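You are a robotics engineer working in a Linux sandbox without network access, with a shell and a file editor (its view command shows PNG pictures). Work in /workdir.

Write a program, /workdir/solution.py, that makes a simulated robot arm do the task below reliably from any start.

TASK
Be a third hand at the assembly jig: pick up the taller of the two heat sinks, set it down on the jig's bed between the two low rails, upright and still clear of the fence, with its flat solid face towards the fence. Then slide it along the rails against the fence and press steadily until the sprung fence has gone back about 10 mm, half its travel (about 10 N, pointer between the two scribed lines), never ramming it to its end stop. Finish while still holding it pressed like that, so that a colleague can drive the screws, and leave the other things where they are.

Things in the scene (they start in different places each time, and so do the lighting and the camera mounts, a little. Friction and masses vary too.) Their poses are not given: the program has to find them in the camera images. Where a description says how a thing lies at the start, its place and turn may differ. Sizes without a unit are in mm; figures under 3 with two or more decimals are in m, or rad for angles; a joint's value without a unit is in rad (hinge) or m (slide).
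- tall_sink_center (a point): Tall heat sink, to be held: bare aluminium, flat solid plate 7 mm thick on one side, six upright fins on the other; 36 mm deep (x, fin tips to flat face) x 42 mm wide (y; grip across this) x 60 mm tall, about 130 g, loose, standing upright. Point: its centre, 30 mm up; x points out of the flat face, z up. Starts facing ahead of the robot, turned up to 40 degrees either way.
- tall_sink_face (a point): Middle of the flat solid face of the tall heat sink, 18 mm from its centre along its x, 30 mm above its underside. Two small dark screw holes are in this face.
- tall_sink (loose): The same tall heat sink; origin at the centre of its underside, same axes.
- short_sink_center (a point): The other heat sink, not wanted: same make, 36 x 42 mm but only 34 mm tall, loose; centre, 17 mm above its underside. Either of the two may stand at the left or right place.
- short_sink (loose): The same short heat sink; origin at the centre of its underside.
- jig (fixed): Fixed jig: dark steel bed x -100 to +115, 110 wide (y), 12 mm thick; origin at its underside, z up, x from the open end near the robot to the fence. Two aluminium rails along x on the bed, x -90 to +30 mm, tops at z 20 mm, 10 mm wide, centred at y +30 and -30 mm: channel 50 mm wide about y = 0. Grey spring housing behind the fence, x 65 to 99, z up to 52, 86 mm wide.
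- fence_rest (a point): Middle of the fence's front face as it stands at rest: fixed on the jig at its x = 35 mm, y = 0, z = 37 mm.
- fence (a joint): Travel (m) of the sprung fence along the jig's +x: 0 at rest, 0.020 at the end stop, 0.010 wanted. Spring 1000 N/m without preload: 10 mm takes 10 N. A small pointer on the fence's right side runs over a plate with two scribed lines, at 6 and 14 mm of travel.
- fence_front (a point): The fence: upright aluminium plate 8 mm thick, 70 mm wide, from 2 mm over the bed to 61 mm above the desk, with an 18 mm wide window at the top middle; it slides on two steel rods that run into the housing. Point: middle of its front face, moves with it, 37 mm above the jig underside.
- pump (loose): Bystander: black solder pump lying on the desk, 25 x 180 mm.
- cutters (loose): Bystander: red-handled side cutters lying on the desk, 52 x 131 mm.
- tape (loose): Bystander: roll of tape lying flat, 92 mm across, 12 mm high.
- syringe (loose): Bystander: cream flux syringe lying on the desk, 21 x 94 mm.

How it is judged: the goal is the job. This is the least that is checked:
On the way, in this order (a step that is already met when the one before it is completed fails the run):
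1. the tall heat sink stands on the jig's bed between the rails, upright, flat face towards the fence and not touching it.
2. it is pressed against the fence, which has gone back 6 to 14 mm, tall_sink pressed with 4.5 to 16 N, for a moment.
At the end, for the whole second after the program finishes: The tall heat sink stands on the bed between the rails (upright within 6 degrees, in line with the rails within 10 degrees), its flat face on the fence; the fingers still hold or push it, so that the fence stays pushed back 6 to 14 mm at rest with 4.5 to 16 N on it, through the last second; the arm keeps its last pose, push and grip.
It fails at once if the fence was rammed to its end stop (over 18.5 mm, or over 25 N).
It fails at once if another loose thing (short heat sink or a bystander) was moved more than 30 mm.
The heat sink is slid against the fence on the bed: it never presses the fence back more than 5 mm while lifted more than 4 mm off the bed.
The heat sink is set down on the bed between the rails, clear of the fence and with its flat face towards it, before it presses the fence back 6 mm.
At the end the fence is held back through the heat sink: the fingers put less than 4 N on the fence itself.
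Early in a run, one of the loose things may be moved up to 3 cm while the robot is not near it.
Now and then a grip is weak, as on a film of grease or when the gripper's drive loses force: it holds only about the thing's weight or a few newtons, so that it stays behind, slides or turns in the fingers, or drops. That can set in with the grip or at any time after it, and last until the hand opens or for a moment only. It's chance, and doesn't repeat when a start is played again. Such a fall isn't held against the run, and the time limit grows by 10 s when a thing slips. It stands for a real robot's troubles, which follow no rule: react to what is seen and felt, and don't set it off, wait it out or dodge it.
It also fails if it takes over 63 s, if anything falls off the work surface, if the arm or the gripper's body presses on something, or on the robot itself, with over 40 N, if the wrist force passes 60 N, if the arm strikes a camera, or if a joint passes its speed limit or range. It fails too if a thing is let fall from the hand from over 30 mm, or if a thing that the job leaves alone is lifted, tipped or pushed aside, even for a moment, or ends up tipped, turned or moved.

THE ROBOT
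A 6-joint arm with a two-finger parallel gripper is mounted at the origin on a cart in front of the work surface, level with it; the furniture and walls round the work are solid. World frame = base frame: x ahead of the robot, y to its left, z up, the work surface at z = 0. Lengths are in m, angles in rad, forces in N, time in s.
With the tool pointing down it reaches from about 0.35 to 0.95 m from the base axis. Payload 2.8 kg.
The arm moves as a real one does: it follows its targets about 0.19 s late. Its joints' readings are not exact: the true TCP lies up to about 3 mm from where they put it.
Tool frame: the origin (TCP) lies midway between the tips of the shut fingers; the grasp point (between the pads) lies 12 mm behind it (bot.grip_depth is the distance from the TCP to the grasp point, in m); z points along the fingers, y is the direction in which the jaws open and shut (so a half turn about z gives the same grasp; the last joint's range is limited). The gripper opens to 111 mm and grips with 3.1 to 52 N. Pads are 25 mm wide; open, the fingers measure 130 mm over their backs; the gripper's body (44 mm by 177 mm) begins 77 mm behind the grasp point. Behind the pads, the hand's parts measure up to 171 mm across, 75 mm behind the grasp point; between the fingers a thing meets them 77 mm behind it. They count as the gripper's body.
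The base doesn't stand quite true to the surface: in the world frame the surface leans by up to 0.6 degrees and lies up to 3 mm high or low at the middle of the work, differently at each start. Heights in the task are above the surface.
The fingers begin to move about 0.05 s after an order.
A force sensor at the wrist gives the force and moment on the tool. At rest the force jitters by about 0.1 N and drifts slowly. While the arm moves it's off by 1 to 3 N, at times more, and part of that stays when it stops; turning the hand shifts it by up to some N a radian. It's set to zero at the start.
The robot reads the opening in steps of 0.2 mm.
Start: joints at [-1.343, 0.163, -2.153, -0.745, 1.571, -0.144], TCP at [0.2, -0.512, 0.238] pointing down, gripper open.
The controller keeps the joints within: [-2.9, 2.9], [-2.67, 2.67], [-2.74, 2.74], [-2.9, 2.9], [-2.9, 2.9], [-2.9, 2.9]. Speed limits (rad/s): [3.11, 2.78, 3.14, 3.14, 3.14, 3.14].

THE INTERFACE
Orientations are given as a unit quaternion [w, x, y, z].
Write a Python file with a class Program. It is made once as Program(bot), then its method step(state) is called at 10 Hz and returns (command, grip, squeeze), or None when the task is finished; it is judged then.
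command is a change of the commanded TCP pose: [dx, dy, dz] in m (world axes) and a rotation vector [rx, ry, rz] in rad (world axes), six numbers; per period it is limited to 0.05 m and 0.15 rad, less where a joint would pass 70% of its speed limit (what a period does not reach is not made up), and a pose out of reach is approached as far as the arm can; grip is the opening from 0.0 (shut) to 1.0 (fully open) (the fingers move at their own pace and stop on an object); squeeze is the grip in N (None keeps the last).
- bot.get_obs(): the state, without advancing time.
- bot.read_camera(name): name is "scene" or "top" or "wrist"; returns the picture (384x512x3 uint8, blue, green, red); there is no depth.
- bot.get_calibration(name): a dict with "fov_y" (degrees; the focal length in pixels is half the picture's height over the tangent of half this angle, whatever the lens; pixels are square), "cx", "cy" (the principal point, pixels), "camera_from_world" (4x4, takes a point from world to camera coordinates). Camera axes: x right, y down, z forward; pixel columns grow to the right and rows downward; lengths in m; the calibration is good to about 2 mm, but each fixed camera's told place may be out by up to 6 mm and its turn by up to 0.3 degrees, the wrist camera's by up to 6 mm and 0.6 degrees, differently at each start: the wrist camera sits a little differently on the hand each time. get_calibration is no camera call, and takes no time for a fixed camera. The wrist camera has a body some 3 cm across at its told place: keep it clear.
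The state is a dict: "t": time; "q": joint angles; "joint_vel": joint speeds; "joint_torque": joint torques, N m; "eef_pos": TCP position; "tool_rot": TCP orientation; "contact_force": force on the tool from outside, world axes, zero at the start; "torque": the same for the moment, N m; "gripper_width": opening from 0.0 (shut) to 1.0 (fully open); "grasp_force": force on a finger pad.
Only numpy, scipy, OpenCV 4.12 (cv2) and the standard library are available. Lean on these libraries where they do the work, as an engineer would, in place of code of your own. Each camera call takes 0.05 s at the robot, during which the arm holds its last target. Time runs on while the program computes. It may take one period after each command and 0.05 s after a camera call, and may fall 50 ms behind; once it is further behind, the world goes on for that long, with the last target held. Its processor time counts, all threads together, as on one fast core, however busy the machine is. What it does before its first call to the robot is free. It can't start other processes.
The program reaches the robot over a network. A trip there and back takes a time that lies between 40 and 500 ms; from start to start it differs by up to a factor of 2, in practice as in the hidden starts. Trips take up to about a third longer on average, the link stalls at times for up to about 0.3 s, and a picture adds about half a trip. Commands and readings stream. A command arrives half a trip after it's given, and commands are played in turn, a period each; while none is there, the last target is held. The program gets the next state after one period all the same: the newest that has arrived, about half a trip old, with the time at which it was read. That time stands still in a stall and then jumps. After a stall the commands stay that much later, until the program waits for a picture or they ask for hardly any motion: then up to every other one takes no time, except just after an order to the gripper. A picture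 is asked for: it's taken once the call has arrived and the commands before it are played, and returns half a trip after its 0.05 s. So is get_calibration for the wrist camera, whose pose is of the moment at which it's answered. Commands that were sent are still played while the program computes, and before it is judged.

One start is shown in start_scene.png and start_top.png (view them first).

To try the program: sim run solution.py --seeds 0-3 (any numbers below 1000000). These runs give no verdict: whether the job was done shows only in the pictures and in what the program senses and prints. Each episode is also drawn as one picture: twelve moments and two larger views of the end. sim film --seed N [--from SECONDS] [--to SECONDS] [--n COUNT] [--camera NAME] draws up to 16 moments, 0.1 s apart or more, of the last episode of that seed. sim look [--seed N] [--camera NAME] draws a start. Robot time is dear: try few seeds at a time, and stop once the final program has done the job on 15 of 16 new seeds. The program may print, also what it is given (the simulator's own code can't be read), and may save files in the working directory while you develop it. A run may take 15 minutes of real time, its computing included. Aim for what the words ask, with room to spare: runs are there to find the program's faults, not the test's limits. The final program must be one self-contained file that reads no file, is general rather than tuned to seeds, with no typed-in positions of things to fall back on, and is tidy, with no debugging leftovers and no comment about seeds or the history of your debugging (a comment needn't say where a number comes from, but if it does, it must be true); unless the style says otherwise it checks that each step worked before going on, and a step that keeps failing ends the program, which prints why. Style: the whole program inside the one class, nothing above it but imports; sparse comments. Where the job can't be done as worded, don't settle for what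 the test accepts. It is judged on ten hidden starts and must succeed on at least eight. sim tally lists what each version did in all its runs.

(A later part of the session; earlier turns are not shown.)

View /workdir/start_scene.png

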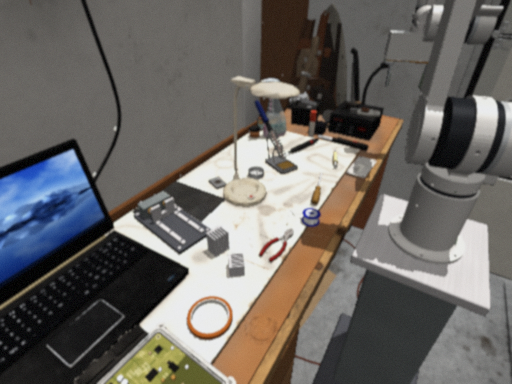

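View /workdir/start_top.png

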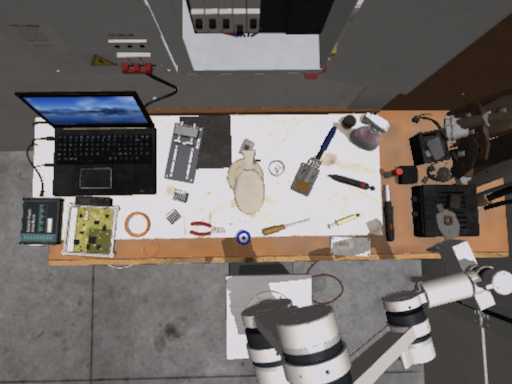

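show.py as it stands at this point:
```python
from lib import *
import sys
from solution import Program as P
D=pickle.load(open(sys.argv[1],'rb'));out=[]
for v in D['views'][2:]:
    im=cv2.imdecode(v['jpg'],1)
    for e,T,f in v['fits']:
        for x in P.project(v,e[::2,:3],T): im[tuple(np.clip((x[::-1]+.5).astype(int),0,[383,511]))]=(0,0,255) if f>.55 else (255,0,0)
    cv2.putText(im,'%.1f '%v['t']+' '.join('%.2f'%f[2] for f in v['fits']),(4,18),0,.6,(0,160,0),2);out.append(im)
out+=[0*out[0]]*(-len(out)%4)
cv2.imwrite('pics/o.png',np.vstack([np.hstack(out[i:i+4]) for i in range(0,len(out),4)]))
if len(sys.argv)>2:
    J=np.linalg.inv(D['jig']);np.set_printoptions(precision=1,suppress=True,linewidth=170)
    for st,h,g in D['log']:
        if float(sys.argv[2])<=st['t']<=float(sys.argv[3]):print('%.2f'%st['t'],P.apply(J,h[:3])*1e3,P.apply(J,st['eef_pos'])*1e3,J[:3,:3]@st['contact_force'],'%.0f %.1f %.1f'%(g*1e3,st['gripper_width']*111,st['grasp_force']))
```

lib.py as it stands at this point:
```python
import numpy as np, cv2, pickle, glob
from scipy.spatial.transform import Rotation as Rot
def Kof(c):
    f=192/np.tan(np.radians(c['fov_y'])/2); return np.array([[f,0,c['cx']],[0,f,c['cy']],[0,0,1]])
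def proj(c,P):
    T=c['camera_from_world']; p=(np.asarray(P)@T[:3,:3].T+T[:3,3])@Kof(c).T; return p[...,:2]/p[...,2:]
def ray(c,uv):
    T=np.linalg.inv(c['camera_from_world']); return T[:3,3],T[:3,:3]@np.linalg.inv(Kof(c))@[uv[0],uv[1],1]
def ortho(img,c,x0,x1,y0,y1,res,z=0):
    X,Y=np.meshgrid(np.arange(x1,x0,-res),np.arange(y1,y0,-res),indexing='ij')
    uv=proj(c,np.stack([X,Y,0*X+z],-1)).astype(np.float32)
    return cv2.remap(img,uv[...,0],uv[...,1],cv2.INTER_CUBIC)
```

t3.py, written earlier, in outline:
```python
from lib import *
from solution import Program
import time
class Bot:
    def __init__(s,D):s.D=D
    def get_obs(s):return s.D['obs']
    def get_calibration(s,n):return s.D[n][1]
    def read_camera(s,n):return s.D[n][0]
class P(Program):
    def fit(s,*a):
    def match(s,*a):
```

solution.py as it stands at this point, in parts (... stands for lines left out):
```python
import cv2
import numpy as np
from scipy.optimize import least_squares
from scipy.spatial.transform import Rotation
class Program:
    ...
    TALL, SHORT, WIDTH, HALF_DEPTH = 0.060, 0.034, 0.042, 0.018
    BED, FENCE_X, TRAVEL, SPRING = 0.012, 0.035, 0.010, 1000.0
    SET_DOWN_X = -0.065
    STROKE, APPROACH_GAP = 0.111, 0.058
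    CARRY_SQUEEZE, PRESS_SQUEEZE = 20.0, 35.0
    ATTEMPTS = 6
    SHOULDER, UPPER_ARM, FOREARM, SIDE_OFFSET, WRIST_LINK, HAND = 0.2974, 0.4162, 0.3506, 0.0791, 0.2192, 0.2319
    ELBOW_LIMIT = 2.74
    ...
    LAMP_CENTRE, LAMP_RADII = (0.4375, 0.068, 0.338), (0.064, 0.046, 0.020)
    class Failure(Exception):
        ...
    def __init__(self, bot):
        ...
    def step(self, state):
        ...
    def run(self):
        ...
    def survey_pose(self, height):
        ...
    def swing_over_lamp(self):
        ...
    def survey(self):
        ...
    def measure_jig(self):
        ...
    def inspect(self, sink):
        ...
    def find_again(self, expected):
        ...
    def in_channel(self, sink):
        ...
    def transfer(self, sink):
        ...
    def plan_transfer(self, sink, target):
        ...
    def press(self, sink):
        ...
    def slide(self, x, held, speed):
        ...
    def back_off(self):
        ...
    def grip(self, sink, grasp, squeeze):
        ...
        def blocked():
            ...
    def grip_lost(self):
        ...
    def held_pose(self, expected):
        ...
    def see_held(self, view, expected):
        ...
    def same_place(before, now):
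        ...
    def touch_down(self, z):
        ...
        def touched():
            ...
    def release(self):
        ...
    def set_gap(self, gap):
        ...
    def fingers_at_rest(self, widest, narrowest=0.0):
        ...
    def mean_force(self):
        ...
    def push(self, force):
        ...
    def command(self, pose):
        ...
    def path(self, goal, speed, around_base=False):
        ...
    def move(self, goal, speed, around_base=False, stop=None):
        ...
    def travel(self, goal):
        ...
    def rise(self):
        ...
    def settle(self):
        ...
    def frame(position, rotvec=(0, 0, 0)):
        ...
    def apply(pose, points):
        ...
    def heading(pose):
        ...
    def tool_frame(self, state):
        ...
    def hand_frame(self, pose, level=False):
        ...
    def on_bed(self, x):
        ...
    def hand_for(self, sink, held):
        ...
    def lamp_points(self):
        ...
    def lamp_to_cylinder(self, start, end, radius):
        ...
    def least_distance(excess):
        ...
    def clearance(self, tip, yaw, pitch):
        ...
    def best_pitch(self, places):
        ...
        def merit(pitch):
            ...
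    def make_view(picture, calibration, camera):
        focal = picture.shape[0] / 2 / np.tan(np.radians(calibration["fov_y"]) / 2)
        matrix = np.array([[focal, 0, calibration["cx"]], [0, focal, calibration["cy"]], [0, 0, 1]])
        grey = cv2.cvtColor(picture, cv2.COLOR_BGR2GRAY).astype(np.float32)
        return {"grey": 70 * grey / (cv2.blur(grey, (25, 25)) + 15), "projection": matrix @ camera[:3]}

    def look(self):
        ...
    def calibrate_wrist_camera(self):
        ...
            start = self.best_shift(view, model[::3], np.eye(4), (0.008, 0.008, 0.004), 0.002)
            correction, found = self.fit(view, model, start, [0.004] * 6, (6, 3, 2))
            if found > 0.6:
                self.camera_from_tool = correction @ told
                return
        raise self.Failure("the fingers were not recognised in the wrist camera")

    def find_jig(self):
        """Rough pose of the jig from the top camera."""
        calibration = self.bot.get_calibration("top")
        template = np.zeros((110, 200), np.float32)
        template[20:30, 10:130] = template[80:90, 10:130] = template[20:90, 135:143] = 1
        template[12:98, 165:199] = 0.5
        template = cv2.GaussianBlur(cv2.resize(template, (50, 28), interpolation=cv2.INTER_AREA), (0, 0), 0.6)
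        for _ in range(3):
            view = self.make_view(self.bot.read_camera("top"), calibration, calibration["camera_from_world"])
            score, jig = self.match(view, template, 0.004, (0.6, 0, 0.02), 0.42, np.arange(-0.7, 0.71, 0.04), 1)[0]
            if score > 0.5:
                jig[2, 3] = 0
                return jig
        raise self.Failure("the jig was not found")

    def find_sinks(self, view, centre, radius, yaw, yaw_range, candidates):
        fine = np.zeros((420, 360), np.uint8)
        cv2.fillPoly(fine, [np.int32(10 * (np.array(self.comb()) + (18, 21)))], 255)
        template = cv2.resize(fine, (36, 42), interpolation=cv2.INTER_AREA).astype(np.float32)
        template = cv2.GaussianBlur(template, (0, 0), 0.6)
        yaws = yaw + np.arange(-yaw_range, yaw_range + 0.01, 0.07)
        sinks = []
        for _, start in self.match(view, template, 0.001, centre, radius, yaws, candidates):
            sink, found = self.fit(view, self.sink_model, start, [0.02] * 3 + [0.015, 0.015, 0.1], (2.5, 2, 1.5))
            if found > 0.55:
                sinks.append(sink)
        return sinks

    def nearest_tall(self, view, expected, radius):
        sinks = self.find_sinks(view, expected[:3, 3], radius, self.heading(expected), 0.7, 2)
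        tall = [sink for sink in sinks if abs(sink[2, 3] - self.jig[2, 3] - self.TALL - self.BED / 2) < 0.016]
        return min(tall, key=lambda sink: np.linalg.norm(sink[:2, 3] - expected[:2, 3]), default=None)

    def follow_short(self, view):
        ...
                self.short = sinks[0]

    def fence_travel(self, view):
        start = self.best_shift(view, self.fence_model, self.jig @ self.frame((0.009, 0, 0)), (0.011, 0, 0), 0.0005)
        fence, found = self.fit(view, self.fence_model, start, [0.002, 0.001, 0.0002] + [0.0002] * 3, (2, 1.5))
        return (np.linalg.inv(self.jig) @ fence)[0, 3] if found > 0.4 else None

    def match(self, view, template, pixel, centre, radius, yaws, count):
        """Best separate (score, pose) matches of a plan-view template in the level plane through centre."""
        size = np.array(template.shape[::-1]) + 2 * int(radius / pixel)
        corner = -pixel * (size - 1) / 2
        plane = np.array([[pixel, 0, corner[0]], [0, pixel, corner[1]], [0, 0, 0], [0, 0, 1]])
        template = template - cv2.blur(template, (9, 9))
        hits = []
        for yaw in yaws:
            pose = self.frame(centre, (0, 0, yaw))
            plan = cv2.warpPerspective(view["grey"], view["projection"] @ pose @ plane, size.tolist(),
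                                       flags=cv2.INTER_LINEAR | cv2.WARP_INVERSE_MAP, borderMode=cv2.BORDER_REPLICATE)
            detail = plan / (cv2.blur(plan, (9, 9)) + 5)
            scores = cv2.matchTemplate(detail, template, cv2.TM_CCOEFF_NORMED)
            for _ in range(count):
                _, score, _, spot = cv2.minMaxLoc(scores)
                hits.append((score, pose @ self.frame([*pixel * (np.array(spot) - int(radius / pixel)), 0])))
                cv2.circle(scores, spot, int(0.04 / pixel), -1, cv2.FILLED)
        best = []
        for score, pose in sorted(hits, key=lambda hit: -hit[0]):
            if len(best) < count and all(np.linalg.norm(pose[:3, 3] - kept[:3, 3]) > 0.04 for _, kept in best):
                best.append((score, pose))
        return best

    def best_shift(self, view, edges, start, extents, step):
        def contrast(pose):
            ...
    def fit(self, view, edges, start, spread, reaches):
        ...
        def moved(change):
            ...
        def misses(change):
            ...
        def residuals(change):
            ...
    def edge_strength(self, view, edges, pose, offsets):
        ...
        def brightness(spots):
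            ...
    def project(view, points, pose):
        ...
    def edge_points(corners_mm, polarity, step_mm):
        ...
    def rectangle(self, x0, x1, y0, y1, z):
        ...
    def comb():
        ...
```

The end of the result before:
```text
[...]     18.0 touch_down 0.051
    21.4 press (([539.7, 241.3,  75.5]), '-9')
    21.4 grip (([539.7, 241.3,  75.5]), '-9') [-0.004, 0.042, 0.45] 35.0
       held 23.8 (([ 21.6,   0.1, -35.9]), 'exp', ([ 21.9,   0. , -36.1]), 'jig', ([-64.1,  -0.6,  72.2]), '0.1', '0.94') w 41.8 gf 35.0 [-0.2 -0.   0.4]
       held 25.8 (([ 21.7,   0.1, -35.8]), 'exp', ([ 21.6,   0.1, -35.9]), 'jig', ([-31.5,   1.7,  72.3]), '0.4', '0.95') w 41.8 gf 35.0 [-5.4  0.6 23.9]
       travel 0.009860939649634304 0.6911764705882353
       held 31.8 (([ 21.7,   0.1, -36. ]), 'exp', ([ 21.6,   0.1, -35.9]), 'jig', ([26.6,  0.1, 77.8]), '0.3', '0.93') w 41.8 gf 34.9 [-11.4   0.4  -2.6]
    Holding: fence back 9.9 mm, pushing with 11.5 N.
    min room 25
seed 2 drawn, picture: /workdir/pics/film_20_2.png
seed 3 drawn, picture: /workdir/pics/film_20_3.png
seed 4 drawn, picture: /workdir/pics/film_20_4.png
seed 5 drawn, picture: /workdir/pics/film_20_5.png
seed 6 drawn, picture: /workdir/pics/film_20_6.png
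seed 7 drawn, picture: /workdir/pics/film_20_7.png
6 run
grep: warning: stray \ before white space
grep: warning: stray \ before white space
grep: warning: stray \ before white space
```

```bash
cd /workdir; python3 show.py d/r_1799218101847.pkl 22.5 32; python3 show.py d/r_1799218002843.pkl 26.5 28.5; python3 show.py d/r_1799218002666.pkl; cp pics/o.png pics/o2.png;  python3 show.py d/r_1799218003372.pkl
```

View /workdir/pics/o2.png

View /workdir/pics/o.png

```text
22.57 [-67.8  -0.2  29.8] [-65.8  -1.3  31.7] [0.1 0.  0.2] 58 57.9 0.0
22.67 [-67.8  -0.2  29.8] [-66.4  -0.8  31.6] [ 0.1  0.1 -0.2] 58 57.9 0.0
22.77 [-67.8  -0.2  29.8] [-67.   -0.6  31.2] [ 0.2  0.4 -0.2] 58 57.9 0.0
22.88 [-67.8  -0.2  29.8] [-67.3  -0.6  30.8] [-0.1  0.3  0.1] 0 57.9 0.0
22.99 [-67.8  -0.2  29.8] [-67.5  -0.6  30.5] [-0.1 -0.1  0.1] 0 57.9 0.0
23.06 [-67.8  -0.2  29.8] [-67.6  -0.6  30.5] [-0.4  0.1 -0.1] 0 57.9 0.0
23.18 [-67.8  -0.2  29.8] [-67.6  -0.6  30.5] [0.  0.1 0.1] 0 50.4 0.0
23.29 [-67.8  -0.2  29.8] [-67.6  -0.6  30.5] [-0.  -0.3  0.1] 0 41.8 34.9
23.38 [-67.8  -0.2  29.8] [-67.6  -0.6  30.5] [-0.1 -0.  -0. ] 0 41.8 35.0
23.48 [-66.2  -0.2  29.7] [-67.6  -0.6  30.4] [ 0.  -0.2  0.3] 0 41.8 34.9
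23.86 [-62.8  -0.2  29.7] [-67.6  -0.6  30.5] [0.1 0.1 0.1] 0 41.8 35.0
23.97 [-59.4  -0.2  29.6] [-67.6  -0.6  30.4] [-0.   0.   0.4] 0 41.8 35.0
24.07 [-56.1  -0.2  29.5] [-67.6  -0.6  30.5] [-0.2 -0.   0.2] 0 41.8 35.0
24.17 [-52.7  -0.2  29.5] [-67.6  -0.6  30.5] [-0.1 -0.3  0.5] 0 41.8 35.0
24.27 [-49.4  -0.2  29.5] [-66.6  -0.1  30.5] [-0.4  0.2  3.6] 0 41.8 35.0
24.37 [-46.   -0.2  29.6] [-63.1   1.3  30.5] [-1.8 -0.2  7.9] 0 41.8 35.0
24.44 [-42.6  -0.2  29.7] [-60.4   1.5  30.5] [-2.6 -0.6  9.8] 0 41.8 35.0
24.56 [-39.3  -0.2  29.9] [-56.3   1.5  30.5] [-3.5 -0.1 14. ] 0 41.8 35.0
24.67 [-35.9  -0.1  30.1] [-52.6   1.5  30.5] [-4.6 -0.6 18.1] 0 41.8 35.0
24.73 [-32.6  -0.1  30.2] [-50.3   1.6  30.5] [-4.8 -0.5 20.2] 0 41.8 35.0
24.87 [-32.6  -0.1  30.2] [-45.8   1.7  30.5] [-5.9  0.  25.3] 0 41.8 35.0
24.96 [-32.6  -0.1  30.2] [-42.7   1.6  30.5] [-5.7 -0.1 26.5] 0 41.8 35.0
25.07 [-32.6  -0.1  30.2] [-39.2   1.7  30.6] [-5.9 -1.  23.5] 0 41.8 35.0
25.17 [-32.6  -0.1  30.2] [-36.5   1.7  30.5] [-5.5  0.2 22.4] 0 41.8 35.0
25.27 [-32.6  -0.1  30.2] [-35.4   1.6  30.6] [-5.5  0.2 22.8] 0 41.8 35.0
25.36 [-32.6  -0.1  30.2] [-35.    1.6  30.6] [-4.9  0.2 23.3] 0 41.8 35.0
25.48 [-32.1  -0.1  30.4] [-34.9   1.6  30.6] [-5.4 -0.  23.8] 0 41.8 35.0
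25.82 [-31.1  -0.1  30.5] [-34.8   1.6  30.6] [-5.7 -0.3 23.8] 0 41.8 35.0
25.95 [-30.1  -0.1  30.7] [-34.9   1.6  30.5] [-5.9 -0.3 23.9] 0 41.8 35.0
26.05 [-29.1  -0.1  30.9] [-34.9   1.7  30.6] [-5.1 -0.  24.2] 0 41.8 35.0
26.15 [-28.1  -0.1  31. ] [-34.5   1.8  30.6] [-4.2 -1.2 22.5] 0 41.8 35.0
26.25 [-27.1  -0.1  31.2] [-33.6   1.8  30.6] [-5.1 -0.  21.5] 0 41.8 35.0
26.35 [-26.1  -0.1  31.3] [-32.7   1.7  30.6] [-4.8  0.4 21.1] 0 41.8 35.0
26.46 [-25.1  -0.1  31.5] [-31.8   1.7  30.6] [-4.1  0.5 19.7] 0 41.8 35.0
26.54 [-24.1  -0.1  31.6] [-31.    1.6  30.6] [-3.8 -0.  19.1] 0 41.8 35.0
26.66 [-23.1  -0.1  31.8] [-30.    1.6  30.6] [-3.4 -0.4 19.3] 0 41.8 35.0
26.75 [-22.1  -0.1  31.9] [-29.2   1.5  30.6] [-3.6  0.3 17.9] 0 41.8 35.0
26.83 [-21.1  -0.1  32.1] [-28.4   1.6  30.6] [-3.7  0.2 17. ] 0 41.8 35.0
26.94 [-20.1  -0.1  32.3] [-27.4   1.5  30.6] [-3.3 -0.  16. ] 0 41.8 35.0
27.05 [-19.1  -0.1  32.4] [-26.4   1.6  30.7] [-2.9 -0.  15.5] 0 41.8 35.0
27.15 [-18.1  -0.1  32.6] [-25.4   1.5  30.6] [-2.8 -0.4 15.2] 0 41.8 35.0
27.25 [-17.1  -0.1  32.7] [-24.5   1.4  30.6] [-2.6  0.4 14.2] 0 41.8 35.0
27.33 [-16.1  -0.1  32.9] [-23.7   1.4  30.6] [-2.9  0.  13.7] 0 41.8 35.0
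27.45 [-15.1  -0.1  33. ] [-22.6   1.4  30.6] [-2.8  0.1 12.6] 0 41.8 35.0
27.55 [-14.1  -0.1  33.2] [-21.7   1.4  30.6] [-2.5 -0.  12.1] 0 41.8 35.0
27.65 [-13.1  -0.1  33.3] [-20.8   1.3  30.6] [-2.8 -0.2 11.3] 0 41.8 35.0
27.73 [-12.1  -0.1  33.5] [-20.1   1.3  30.7] [-2.8  0.1 11. ] 0 41.8 35.0
27.84 [-11.1  -0.1  33.6] [-19.    1.3  30.7] [-2.1 -0.2 10.6] 0 41.8 35.0
27.96 [-10.1  -0.1  33.7] [-17.9   1.2  30.7] [-2.2 -0.6  9.2] 0 41.8 35.0
28.05 [-9.1 -0.1 33.8] [-17.    1.2  30.7] [-2.5  0.2  9.5] 0 41.8 35.0
28.14 [-8.1 -0.1 33.9] [-16.2   1.2  30.7] [-2.4 -0.3  8.4] 0 41.8 35.0
28.25 [-7.1 -0.1 34. ] [-15.2   1.2  30.7] [-2.1  0.7  8.1] 0 41.8 35.0
28.34 [-6.1 -0.1 34.1] [-14.3   1.1  30.7] [-1.7 -0.1  7.9] 0 41.8 35.0
28.44 [-5.1 -0.1 34.2] [-13.4   1.1  30.7] [-2.1 -0.1  7.1] 0 41.8 35.0
28.55 [-4.1 -0.1 34.3] [-12.3   1.1  30.8] [-2.4  0.1  7. ] 0 41.8 35.0
28.64 [-3.1 -0.1 34.3] [-11.4   1.1  30.7] [-1.9  0.3  6.1] 0 41.8 35.0
28.74 [-2.1 -0.1 34.4] [-10.5   1.1  30.8] [-1.9  0.3  6.1] 0 41.8 35.0
28.85 [-1.1 -0.1 34.4] [-9.4  1.1 30.8] [-2.   0.5  5.7] 0 41.8 35.0
28.95 [-0.1 -0.1 34.4] [-8.4  1.  30.8] [-1.5 -0.2  5.8] 0 41.8 35.0
29.05 [ 0.9 -0.1 34.5] [-7.5  1.1 30.8] [-1.8  0.1  6. ] 0 41.8 35.0
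29.15 [ 1.9 -0.  34.5] [-6.5  1.  30.8] [-1.5 -0.   5.2] 0 41.8 35.0
29.24 [ 2.9 -0.  34.5] [-5.5  1.1 30.8] [-1.7  0.2  5.4] 0 41.8 35.0
29.35 [ 3.9 -0.  34.6] [-4.5  1.1 30.9] [-1.4  0.1  5.6] 0 41.8 35.0
29.46 [ 4.9 -0.  34.6] [-3.4  1.1 30.8] [-1.7  0.6  5.7] 0 41.8 35.0
29.55 [ 5.9 -0.  34.7] [-2.5  1.1 30.8] [-1.1  0.1  5.1] 0 41.8 35.0
29.65 [ 6.9 -0.  34.7] [-1.6  1.1 30.8] [-2.2 -0.4  5.2] 0 41.8 35.0
29.73 [ 7.9 -0.  34.7] [-0.7  1.1 30.8] [-1.8 -0.1  4.9] 0 41.8 35.0
29.85 [ 8.9 -0.  34.7] [ 0.4  1.1 30.8] [-1.8 -0.2  4.8] 0 41.8 35.0
29.92 [ 9.9 -0.  34.8] [ 1.1  1.1 30.9] [-1.6 -0.2  5. ] 0 41.8 35.0
30.05 [10.9 -0.  34.8] [ 2.5  1.  30.9] [-1.4  0.5  5.2] 0 41.8 35.0
30.14 [11.9 -0.  34.8] [ 3.4  1.  30.9] [-1.8 -0.1  5.6] 0 41.8 35.0
30.23 [12.9 -0.  34.9] [ 4.4  0.9 30.9] [-1.6  0.8  5.1] 0 41.8 35.0
30.36 [13.9 -0.  34.8] [ 6.   0.7 31. ] [-0.4 -0.3 -1.4] 0 41.8 34.9
30.43 [14.9 -0.  34.7] [ 7.4  0.2 31.8] [-0.5  0.6 -0.9] 0 41.8 34.9
30.53 [15.9 -0.  34.6] [10.  -0.1 33.7] [-0.2 -0.2 -1.3] 0 41.8 34.9
30.62 [16.9 -0.  34.5] [11.5 -0.3 34.6] [ 0.2  0.8 -0.7] 0 41.8 34.9
30.75 [17.9 -0.  34.4] [13.2 -0.4 35. ] [-2.2  0.3 -1.2] 0 41.8 34.9
30.86 [18.9 -0.  34.3] [14.3 -0.3 35. ] [-2.5 -0.3 -1.3] 0 41.8 34.9
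30.93 [19.9 -0.  34.2] [15.  -0.4 35.2] [-2.7 -0.2 -1.8] 0 41.8 34.9
31.02 [20.9 -0.  34.1] [16.  -0.3 35.3] [-3.9 -0.7 -2.1] 0 41.8 34.9
31.13 [21.9 -0.  33.9] [17.2 -0.3 35.4] [-5.1 -0.6 -1.8] 0 41.8 34.9
31.23 [22.9 -0.  33.8] [18.2 -0.2 35.5] [-6.7 -0.5 -2.1] 0 41.8 34.9
31.34 [23.4 -0.  33.7] [19.3 -0.2 35.6] [-7.5 -0.7 -2.2] 0 41.8 34.9
31.45 [23.4 -0.  33.7] [20.3 -0.1 35.7] [-8.6 -0.8 -2.4] 0 41.8 34.9
31.55 [23.4 -0.  33.7] [21.3 -0.1 35.8] [-9.4 -1.  -2.6] 0 41.8 34.9
31.93 [23.4 -0.  33.7] [23.2  0.1 36. ] [-11.3  -1.4  -2.7] 0 41.8 34.9
26.79 [-63.   -0.1  30.1] [-67.9  -0.5  30.9] [-0.3 -0.1  1.1] 0 41.8 35.0
26.90 [-59.6  -0.1  30.1] [-67.9  -0.6  30.9] [-0.4  0.1  1.1] 0 41.8 35.0
26.98 [-56.3  -0.1  30.1] [-67.9  -0.6  30.9] [-0.2 -0.1  1.3] 0 41.8 35.0
27.08 [-52.9  -0.1  30. ] [-67.9  -0.6  30.9] [-0.2 -0.2  1.2] 0 41.8 35.0
27.20 [-49.6  -0.1  30.2] [-66.2  -0.1  30.8] [-3.6 -1.2 12.1] 0 41.8 35.0
27.28 [-46.2  -0.   30.4] [-63.6   0.7  30.9] [-4.6 -0.6 19.2] 0 41.8 35.0
27.41 [-46.2  -0.   30.4] [-59.8   1.9  30.9] [-5.2 -1.1 26.6] 0 41.8 35.0
27.48 [-46.2  -0.   30.4] [-57.7   2.5  30.9] [-5.3 -1.2 25.9] 0 41.8 35.0
27.59 [-46.2  -0.   30.4] [-54.1   3.2  31. ] [-4.5 -0.4 23.5] 0 41.8 35.0
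27.70 [-46.2  -0.   30.4] [-51.3   3.   31. ] [-4.3 -1.2 22.9] 0 41.8 35.0
27.80 [-46.2  -0.   30.4] [-50.3   3.   31. ] [-4.7 -0.3 23.3] 0 41.8 35.0
27.91 [-46.2  -0.   30.4] [-49.9   3.   31. ] [-4.7 -0.5 23.7] 0 41.8 35.0
28.00 [-46.2  -0.   30.4] [-49.8   3.   31. ] [-4.7 -0.7 23.7] 0 41.8 35.0
28.10 [-46.2  -0.   30.4] [-49.8   3.1  31. ] [-5.3 -0.8 24.2] 0 41.8 35.0
28.20 [-46.2  -0.   30.4] [-49.8   3.   31. ] [-5.3 -0.7 24.1] 0 41.8 35.0
28.29 [-46.2  -0.   30.4] [-49.8   3.   31.1] [-5.2 -0.8 24.4] 0 41.8 35.0
28.39 [-46.2  -0.   30.4] [-49.8   3.   31. ] [-5.4 -0.8 24.3] 0 41.8 35.0
28.49 [-46.2  -0.   30.4] [-49.8   3.1  31. ] [-5.3 -0.8 24.1] 0 41.8 35.0
```

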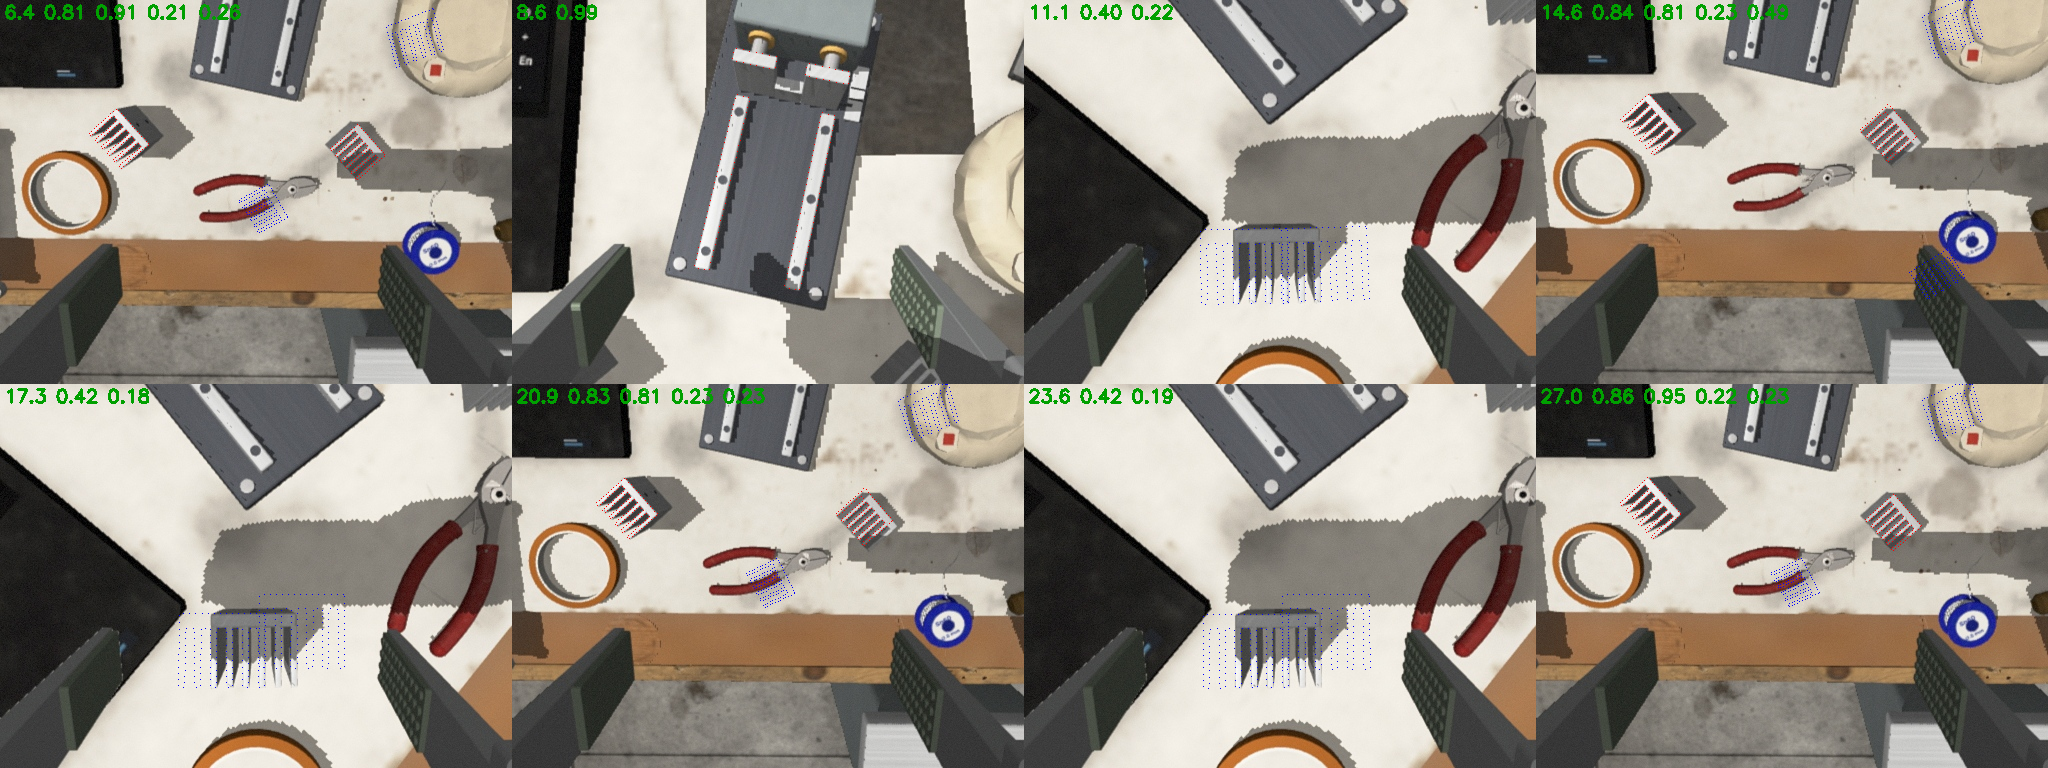

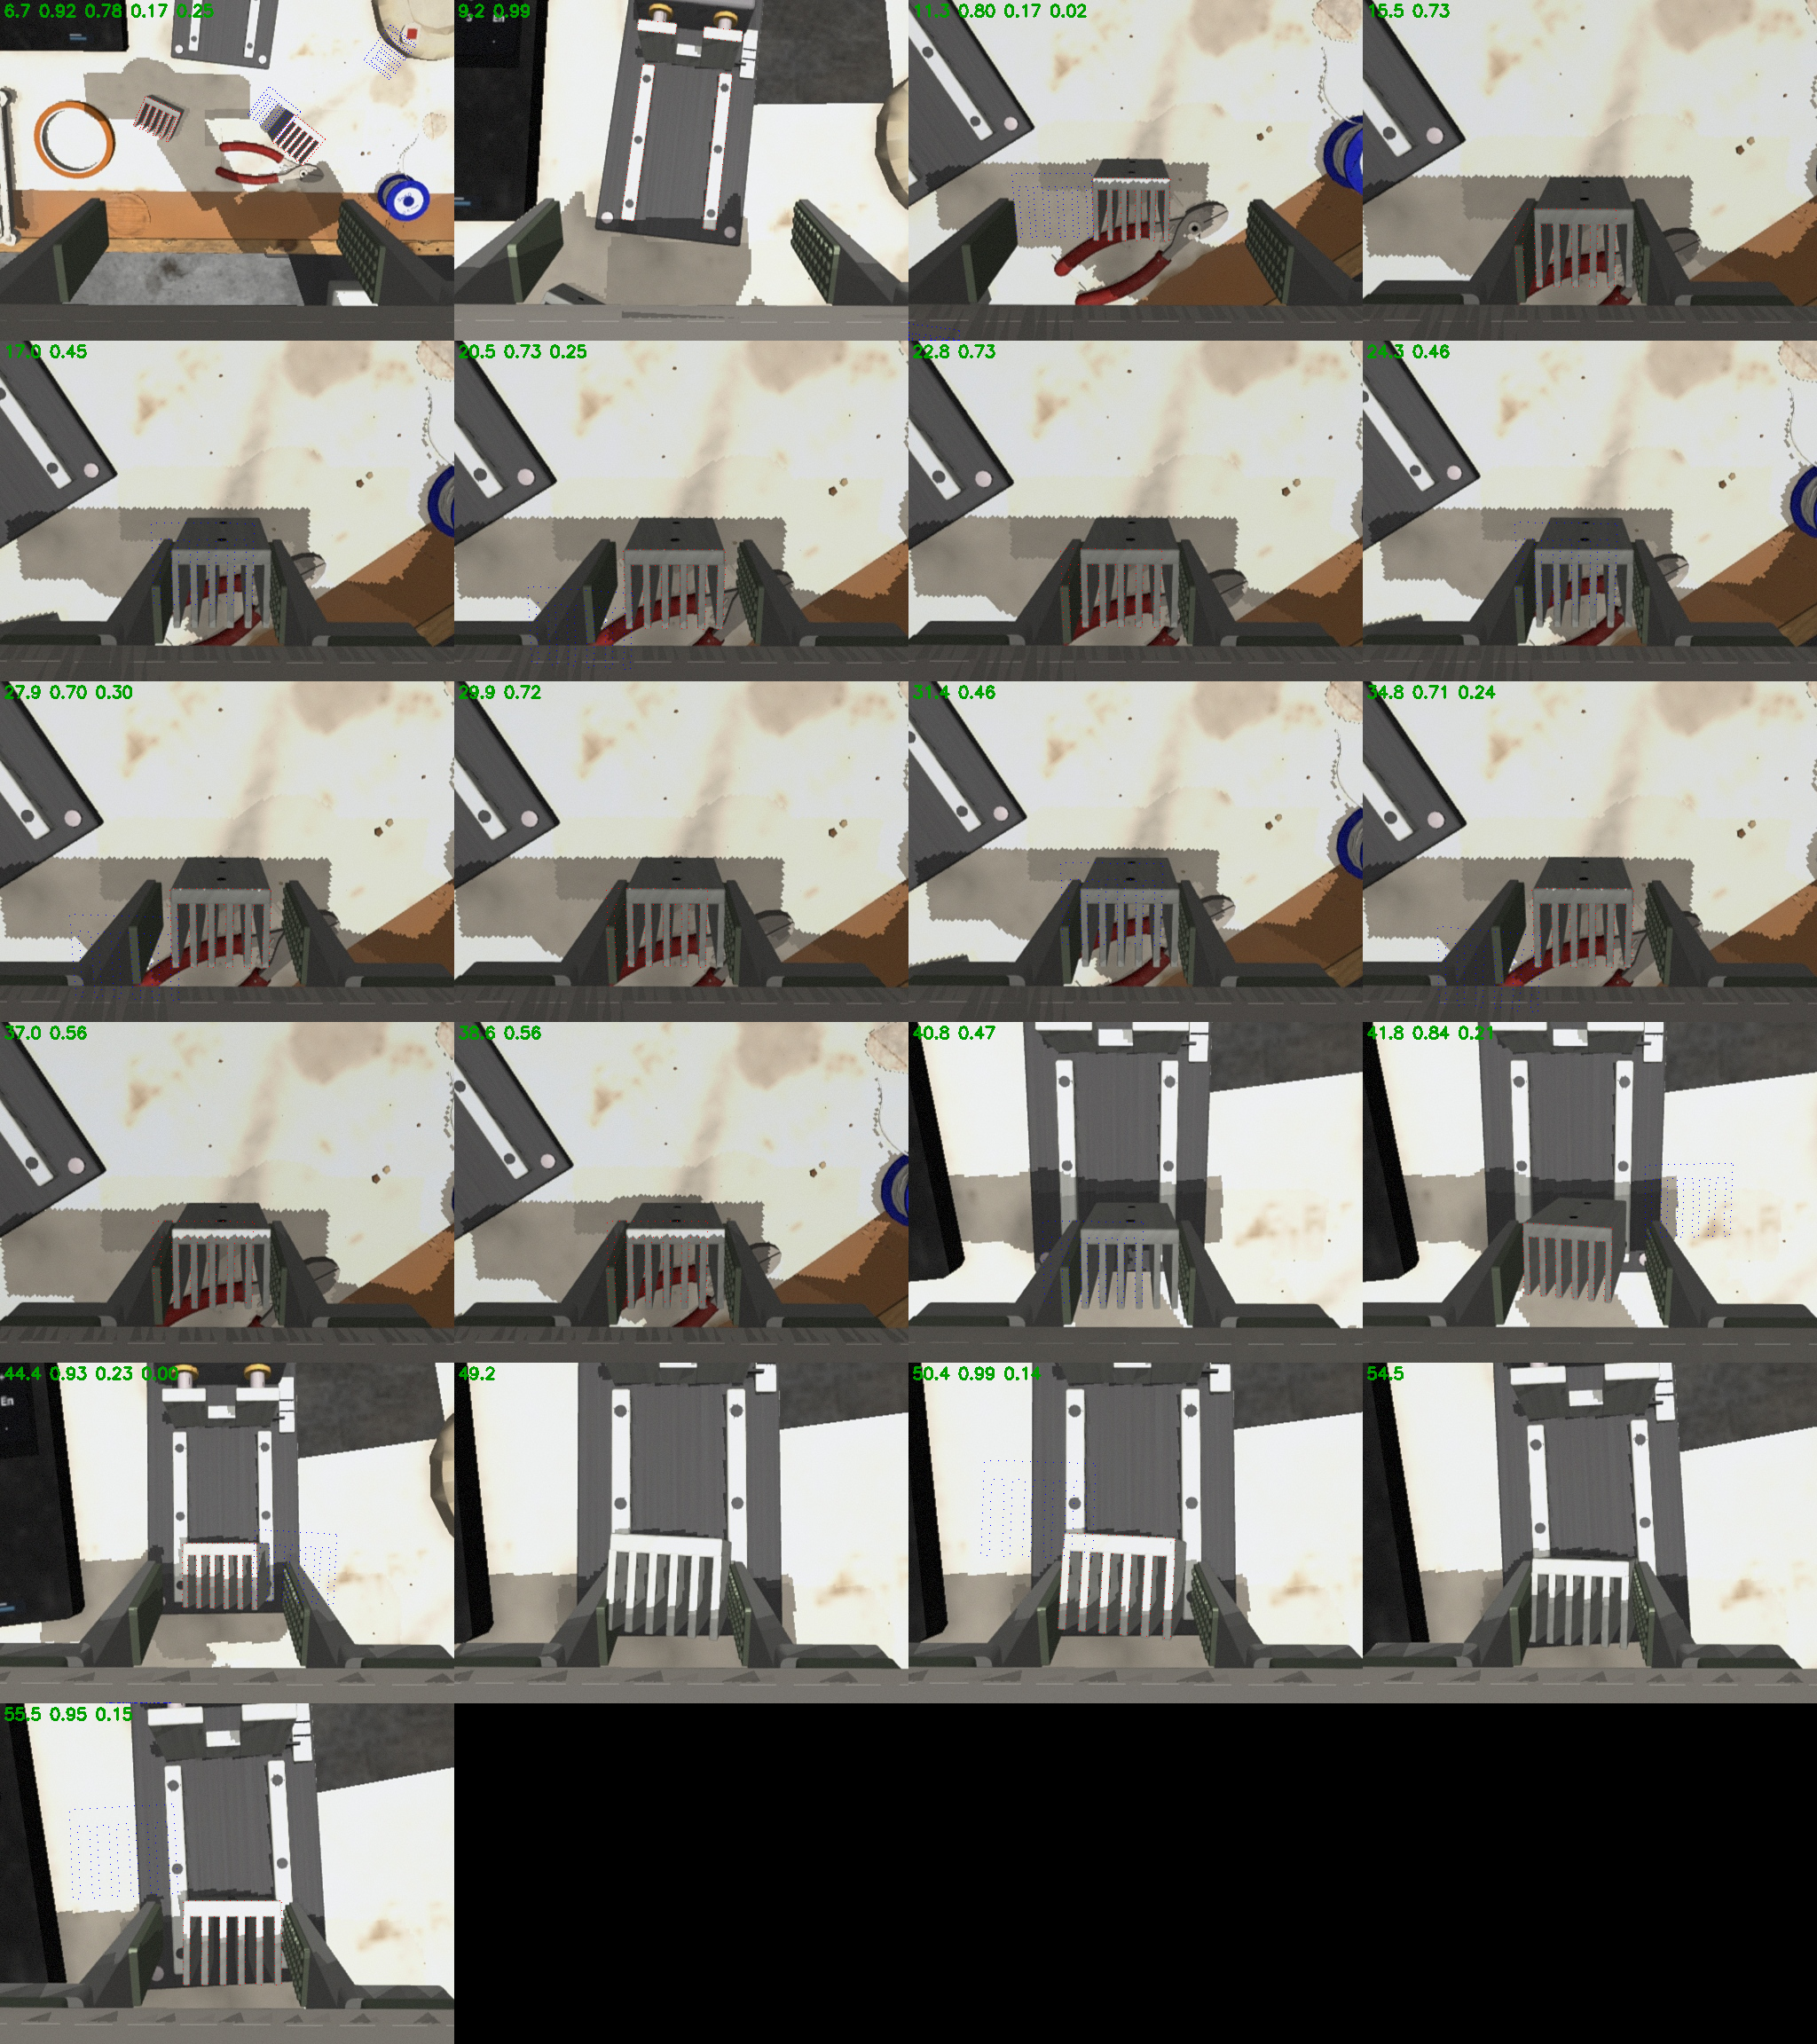

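```bash
cd /workdir; python3 - <<'E'
s=open('solution.py').read()
def between(a,b,new):
    global s
    i=s.index(a);j=s.index(b,i);s=s[:i]+new+s[j:]
between("    def find_jig(self)","    def nearest_tall",'''    def find_jig(self):
        """Rough pose of the jig from the top camera."""
        calibration = self.bot.get_calibration("top")
        bed = self.edge_points([(0, 55, 12), (-100, 55, 12), (-100, -55, 12), (0, -55, 12)], -1, 2)
        model = np.vstack([self.rail_model, bed])
        for _ in range(3):
            view = self.make_view(self.bot.read_camera("top"), calibration, calibration["camera_from_world"])
            score, jig = self.match(view, model, 0.004, (0.6, 0, 0.02), 0.42, np.arange(-0.7, 0.71, 0.04), 1)[0]
            if score > 0.5:
                jig[2, 3] = 0
                return jig
        raise self.Failure("the jig was not found")

    def find_sinks(self, view, centre, radius, yaw, yaw_range, count):
        """Heat sinks whose tops lie near the centre, best first."""
        yaws = yaw + np.arange(-yaw_range, yaw_range + 0.01, 0.07)
        sinks = []
        for score, start in self.match(view, self.sink_model, 0.001, centre, radius, yaws, count):
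            if score > 0.3:
                # The fins repeat, so a match may be one fin out.
                sinks.append(max((self.fit(view, self.sink_model, start @ self.frame((0, shift, 0)),
                                           [0.02] * 3 + [0.015, 0.015, 0.1], (2.5, 2, 1.5))
                                  for shift in (0, -0.0078, 0.0078)), key=lambda pair: pair[1]))
        return [sink for sink, found in sorted(sinks, key=lambda pair: -pair[1]) if found > 0.55]

''')
between("    def match(self","        best = []\n",'''    def match(self, view, edges, pixel, centre, radius, yaws, count):
        """Best separate (score, pose) matches of a square-cornered outline in the level plane through centre."""
        half = np.ceil(abs(edges[:, :2]).max(axis=0) / pixel).astype(int) + 2
        template = np.zeros((2 * half[1] + 1, 2 * half[0] + 1, 4), np.float32)
        columns, rows = (np.rint(edges[:, :2] / pixel).astype(int) + half).T
        brighter = edges[:, 6:] * np.c_[-edges[:, 4], edges[:, 3], edges[:, 4], -edges[:, 3]]
        np.add.at(template, (rows, columns, brighter.argmax(axis=1)), 1 / len(edges))
        margin = int(radius / pixel)
        corner = -pixel * (half + margin)
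        plane = np.array([[pixel, 0, corner[0]], [0, pixel, corner[1]], [0, 0, 0], [0, 0, 1]])
        hits = []
        for yaw in yaws:
            pose = self.frame(centre, (0, 0, yaw))
            plan = cv2.warpPerspective(view["grey"], view["projection"] @ pose @ plane,
                                       (2 * (half + margin) + 1).tolist(),
                                       flags=cv2.INTER_LINEAR | cv2.WARP_INVERSE_MAP, borderMode=cv2.BORDER_REPLICATE)
            dx, dy = cv2.Sobel(plan, -1, 1, 0) / 50, cv2.Sobel(plan, -1, 0, 1) / 50
            scores = cv2.matchTemplate(np.clip(cv2.merge([dx, dy, -dx, -dy]), -0.3, 1), template, cv2.TM_CCORR)
            for _ in range(count):
                _, score, _, spot = cv2.minMaxLoc(scores)
                hits.append((score, pose @ self.frame([*pixel * (np.array(spot) - margin), 0])))
                cv2.circle(scores, spot, int(0.04 / pixel), -1, cv2.FILLED)
''')
open('solution.py','w').write(s)
E
cat > t4.py <<'E'
from lib import *
from solution import Program
from t3 import Bot
import time,sys
np.set_printoptions(precision=2,suppress=True,linewidth=170)
D=pickle.load(open(sorted(glob.glob('d/s_*.pkl'))[0],'rb'))
class P(Program):
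    def fit(s,*a):
        r=super().fit(*a);s.f.append(r[1]);return r
    def match(s,*a):
        r=super().match(*a);s.m=[x[0] for x in r];return r
p=P(Bot(D));p.f=[]
if 'jig' in sys.argv:
  for k in range(10,58):
    D['top']=(cv2.imread(f'd/reg_{k}.png'),D['top'][1]);t=time.time();j=p.find_jig();print(k,np.r_[j[:2,3]*1e3,p.heading(j),p.m,time.time()-t],end=' ' if k%3 else '\n')
rng=np.random.default_rng(0)
def view_of(v):
    w=p.make_view(cv2.imdecode(v['jpg'],1),D['wrist'][1],np.eye(4));w['projection']=v['projection'];return w
for f in sorted(glob.glob('d/r_*.pkl')):
    R=pickle.load(open(f,'rb'));print('\n',f);
    for i,v in enumerate(R['views'][2:]):
        fs=[x for x in v['fits'] if len(x[0])==len(p.sink_model)]
        if not fs:continue
        w=view_of(v);p.f=[];t=time.time()
        if i==0:
            r=p.find_sinks(w,[R['jig'][0,3]-.18,.28,.047],.18,0,1.26,4);print('survey',np.array(p.m),np.array(p.f),[x[:3,3].round(3) for x in r],'%.2f'%(time.time()-t))
        else:
            T=max(fs,key=lambda x:x[2]);c=T[1][:3,3]+np.r_[rng.uniform(-.01,.01,2),rng.uniform(-.004,.004)]
            r=p.find_sinks(w,c,.04,p.heading(T[1])+rng.uniform(-.1,.1),.35,1)
            d=(np.linalg.inv(T[1])@r[0])[:3,3]*1e3 if r else None
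            tilt=np.degrees(r[0][2,:2]) if r else None
            if d is None or abs(d).max()>.7 or max(p.f)<.75 or np.argmax(p.f) or abs(tilt).max()>2.5:print('  %.1f old %.2f'%(v['t'],T[2]),np.array(p.m),np.array(p.f),d,tilt,'%.2f'%(time.time()-t))
E
python3 t4.py jig
```

```text
10 [576.79 296.95  -0.18   0.98   1.2 ] 11 [614.72 304.12  -0.22   0.93   1.  ] 12 [613.13 236.48  -0.14   0.82   0.87]
13 [583.62 285.07  -0.14   0.97   0.88] 14 [583.99 291.53   0.22   0.94   0.92] 15 [580.87 299.39  -0.22   0.98   1.2 ]
16 [564.67 288.97  -0.1    1.     0.99] 17 [601.28 264.03  -0.02   0.93   0.99] 18 [596.03 275.51  -0.22   0.96   0.91]
19 [578.43 307.89  -0.26   0.99   1.  ] 20 [553.85 307.14   0.02   0.99   1.03] 21 [598.61 305.18  -0.18   0.95   1.04]
22 [591.15 288.56   0.1    0.93   0.95] 23 [605.4  230.76  -0.18   0.84   0.88] 24 [607.04 248.19   0.02   0.85   1.09]
25 [602.17 236.29  -0.06   0.85   1.05] 26 [602.21 270.96   0.14   0.91   1.01] 27 [614.03 300.1   -0.1    0.91   0.9 ]
28 [600.76 241.66  -0.22   0.85   1.05] 29 [583.06 281.11  -0.14   0.97   1.01] 30 [610.8  260.27   0.02   0.88   0.89]
31 [616.8  239.71  -0.02   0.8    0.91] 32 [590.52 309.12  -0.06   0.95   0.85] 33 [612.52 260.81  -0.14   0.87   0.91]
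34 [601.73 304.65   0.06   0.92   1.07] 35 [597.04 269.86   0.22   0.89   0.88] 36 [615.11 251.55  -0.06   0.8    0.82]
37 [613.43 306.87   0.1    0.9    0.76] 38 [613.47 309.36   0.06   0.9    0.78] 39 [615.25 308.89  -0.14   0.92   0.96]
40 [599.01 233.85  -0.22   0.86   1.04] 41 [606.23 299.8    0.14   0.91   0.99] 42 [558.52 253.12   0.1    0.98   0.98]
43 [568.85 278.38   0.14   0.96   1.05] 44 [587.02 296.31   0.22   0.93   1.06] 45 [601.39 260.46   0.18   0.85   0.92]
46 [609.06 270.26   0.1    0.91   0.77] 47 [594.68 305.89  -0.18   0.96   0.72] 48 [596.73 273.04   0.1    0.93   0.81]
49 [609.86 262.3    0.1    0.82   1.02] 50 [557.38 253.57   0.26   0.98   1.2 ] 51 [544.01 290.66  -0.14   1.     1.23]
52 [591.34 263.07  -0.26   0.96   1.09] 53 [572.41 308.04   0.18   0.95   1.16] 54 [566.04 298.5    0.06   0.97   1.16]
55 [551.12 234.05  -0.1    0.99   1.  ] 56 [563.69 281.78   0.1    0.97   1.11] 57 [571.85 320.41  -0.1    0.98   1.18]

 d/r_1799217791479.pkl
survey [0.81 0.81 0.35 0.28] [0.85 0.69 0.75 0.82 0.65 0.74 0.49 0.43 0.41] [array([0.36, 0.15, 0.04]), array([0.45, 0.26, 0.06])] 3.20

 d/r_1799217792202.pkl
survey [0.9  0.48 0.34 0.34] [0.96 0.8  0.77 0.89 0.72 0.73 0.   0.   0.   0.   0.   0.  ] [array([0.41, 0.38, 0.06]), array([0.44, 0.18, 0.04])] 3.20

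 d/r_1799218002666.pkl
survey [0.84 0.82 0.41 0.34] [0.82 0.64 0.68 0.92 0.74 0.8  0.49 0.54 0.41 0.35 0.3  0.35] [array([0.4 , 0.18, 0.03]), array([0.41, 0.4 , 0.06])] 3.52
  11.1 old 0.40 [0.45] [0.65 0.57 0.55] [  0.06 -15.76   1.94] [-0.15 -0.19] 0.21
  17.3 old 0.42 [0.44] [0.56 0.46 0.46] [  0.16 -15.79   2.26] [-0.05 -0.06] 0.21
  23.6 old 0.42 [0.47] [0.58 0.5  0.48] [  0.14 -15.81   2.64] [ 0.01 -0.21] 0.22

 d/r_1799218002843.pkl
survey [0.77 0.45 0.34 0.32] [0.82 0.68 0.78 0.48 0.42 0.47 0.03 0.04 0.02 0.   0.   0.  ] [array([0.37, 0.17, 0.03])] 3.44
  7.6 old 0.35 [0.47] [0.57 0.55 0.45] [ -2.86 -15.39  -8.11] [-0.24  0.11] 0.22
  17.4 old 0.71 [0.69] [0.73 0.58 0.59] [ 0.   -0.    0.12] [-1.18 -0.97] 0.23
  18.9 old 0.68 [0.67] [0.67 0.56 0.56] [-0.06  0.01  0.11] [-1.29 -0.72] 0.24

 d/r_1799218002982.pkl
survey [0.92 0.85 0.44 0.29] [0.98 0.8  0.84 0.92 0.75 0.79 0.47 0.44 0.4 ] [array([0.38, 0.26, 0.06]), array([0.41, 0.17, 0.03])] 3.23

 d/r_1799218003372.pkl
survey [0.89 0.77 0.42 0.36] [0.92 0.76 0.78 0.79 0.62 0.68 0.5  0.49 0.47 0.05 0.05 0.04] [array([0.37, 0.23, 0.06]), array([0.39, 0.38, 0.03])] 3.65
  15.5 old 0.73 [0.8] [0.85 0.71 0.71] [-0.41 -7.76 -0.89] [-0.12 -0.03] 0.23
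  17.0 old 0.45 [0.67] [0.83 0.72 0.68] [-11.37  -7.78  -0.72] [-0.18 -0.28] 0.21
  20.5 old 0.73 [0.61] [0.74 0.65 0.65] [-0.07  0.01 -0.07] [0.69 0.23] 0.20
  22.8 old 0.73 [0.76] [0.84 0.73 0.76] [-0.44 -7.76 -0.96] [0.   0.03] 0.19
  24.3 old 0.46 [0.67] [0.8  0.71 0.69] [-11.28  -7.79  -0.59] [-0.03 -0.11] 0.19
  27.9 old 0.70 [0.63] [0.7  0.63 0.6 ] [-0.01  0.01 -0.03] [ 0.39 -0.31] 0.20
  29.9 old 0.72 [0.79] [0.84 0.72 0.73] [-0.51 -7.74 -1.16] [-0.22 -0.33] 0.20
  31.4 old 0.46 [0.64] [0.83 0.73 0.7 ] [-10.95  -7.78  -0.62] [-0.19 -0.08] 0.19
  34.8 old 0.71 [0.62] [0.7  0.64 0.65] [-0.04  0.01 -0.06] [ 0.7  -0.04] 0.18
  37.0 old 0.56 [0.8] [0.79 0.71 0.7 ] [-3.58 -7.7  -1.3 ] [-0.49 -0.66] 0.19
  38.6 old 0.56 [0.69] [0.78 0.68 0.69] [-3.65 -7.74 -1.23] [-0.35 -0.16] 0.20
  40.8 old 0.47 [0.62] [0.58 0.61 0.52] [-2.82 -7.83  0.67] [-0.23  0.87] 0.29
  41.8 old 0.84 [0.83] [0.84 0.72 0.75] [ 0.   -0.01  0.07] [ 1.93 -6.42] 0.20
  44.4 old 0.93 [0.97] [0.94 0.84 0.76] [-0.02 -0.    0.1 ] [-0.96 -4.61] 0.14
  50.4 old 0.99 [0.96] [0.99 0.81 0.83] [ 0.01  0.   -0.  ] [-1.32 -7.6 ] 0.16

 d/r_1799218076259.pkl
survey [0.9  0.85 0.4  0.39] [0.94 0.77 0.78 0.92 0.84 0.75 0.   0.   0.   0.4  0.42 0.33] [array([0.43, 0.22, 0.06]), array([0.43, 0.33, 0.03])] 3.13
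  10.9 old 0.72 [0.76] [0.84 0.68 0.7 ] [ 0.06 -7.86  0.84] [-0.77 -0.56] 0.22

 d/r_1799218101847.pkl
survey [0.87 0.84 0.49 0.36] [0.88 0.76 0.71 0.94 0.76 0.81 0.   0.   0.   0.   0.   0.  ] [array([0.4 , 0.19, 0.03]), array([0.45, 0.34, 0.06])] 4.06
```

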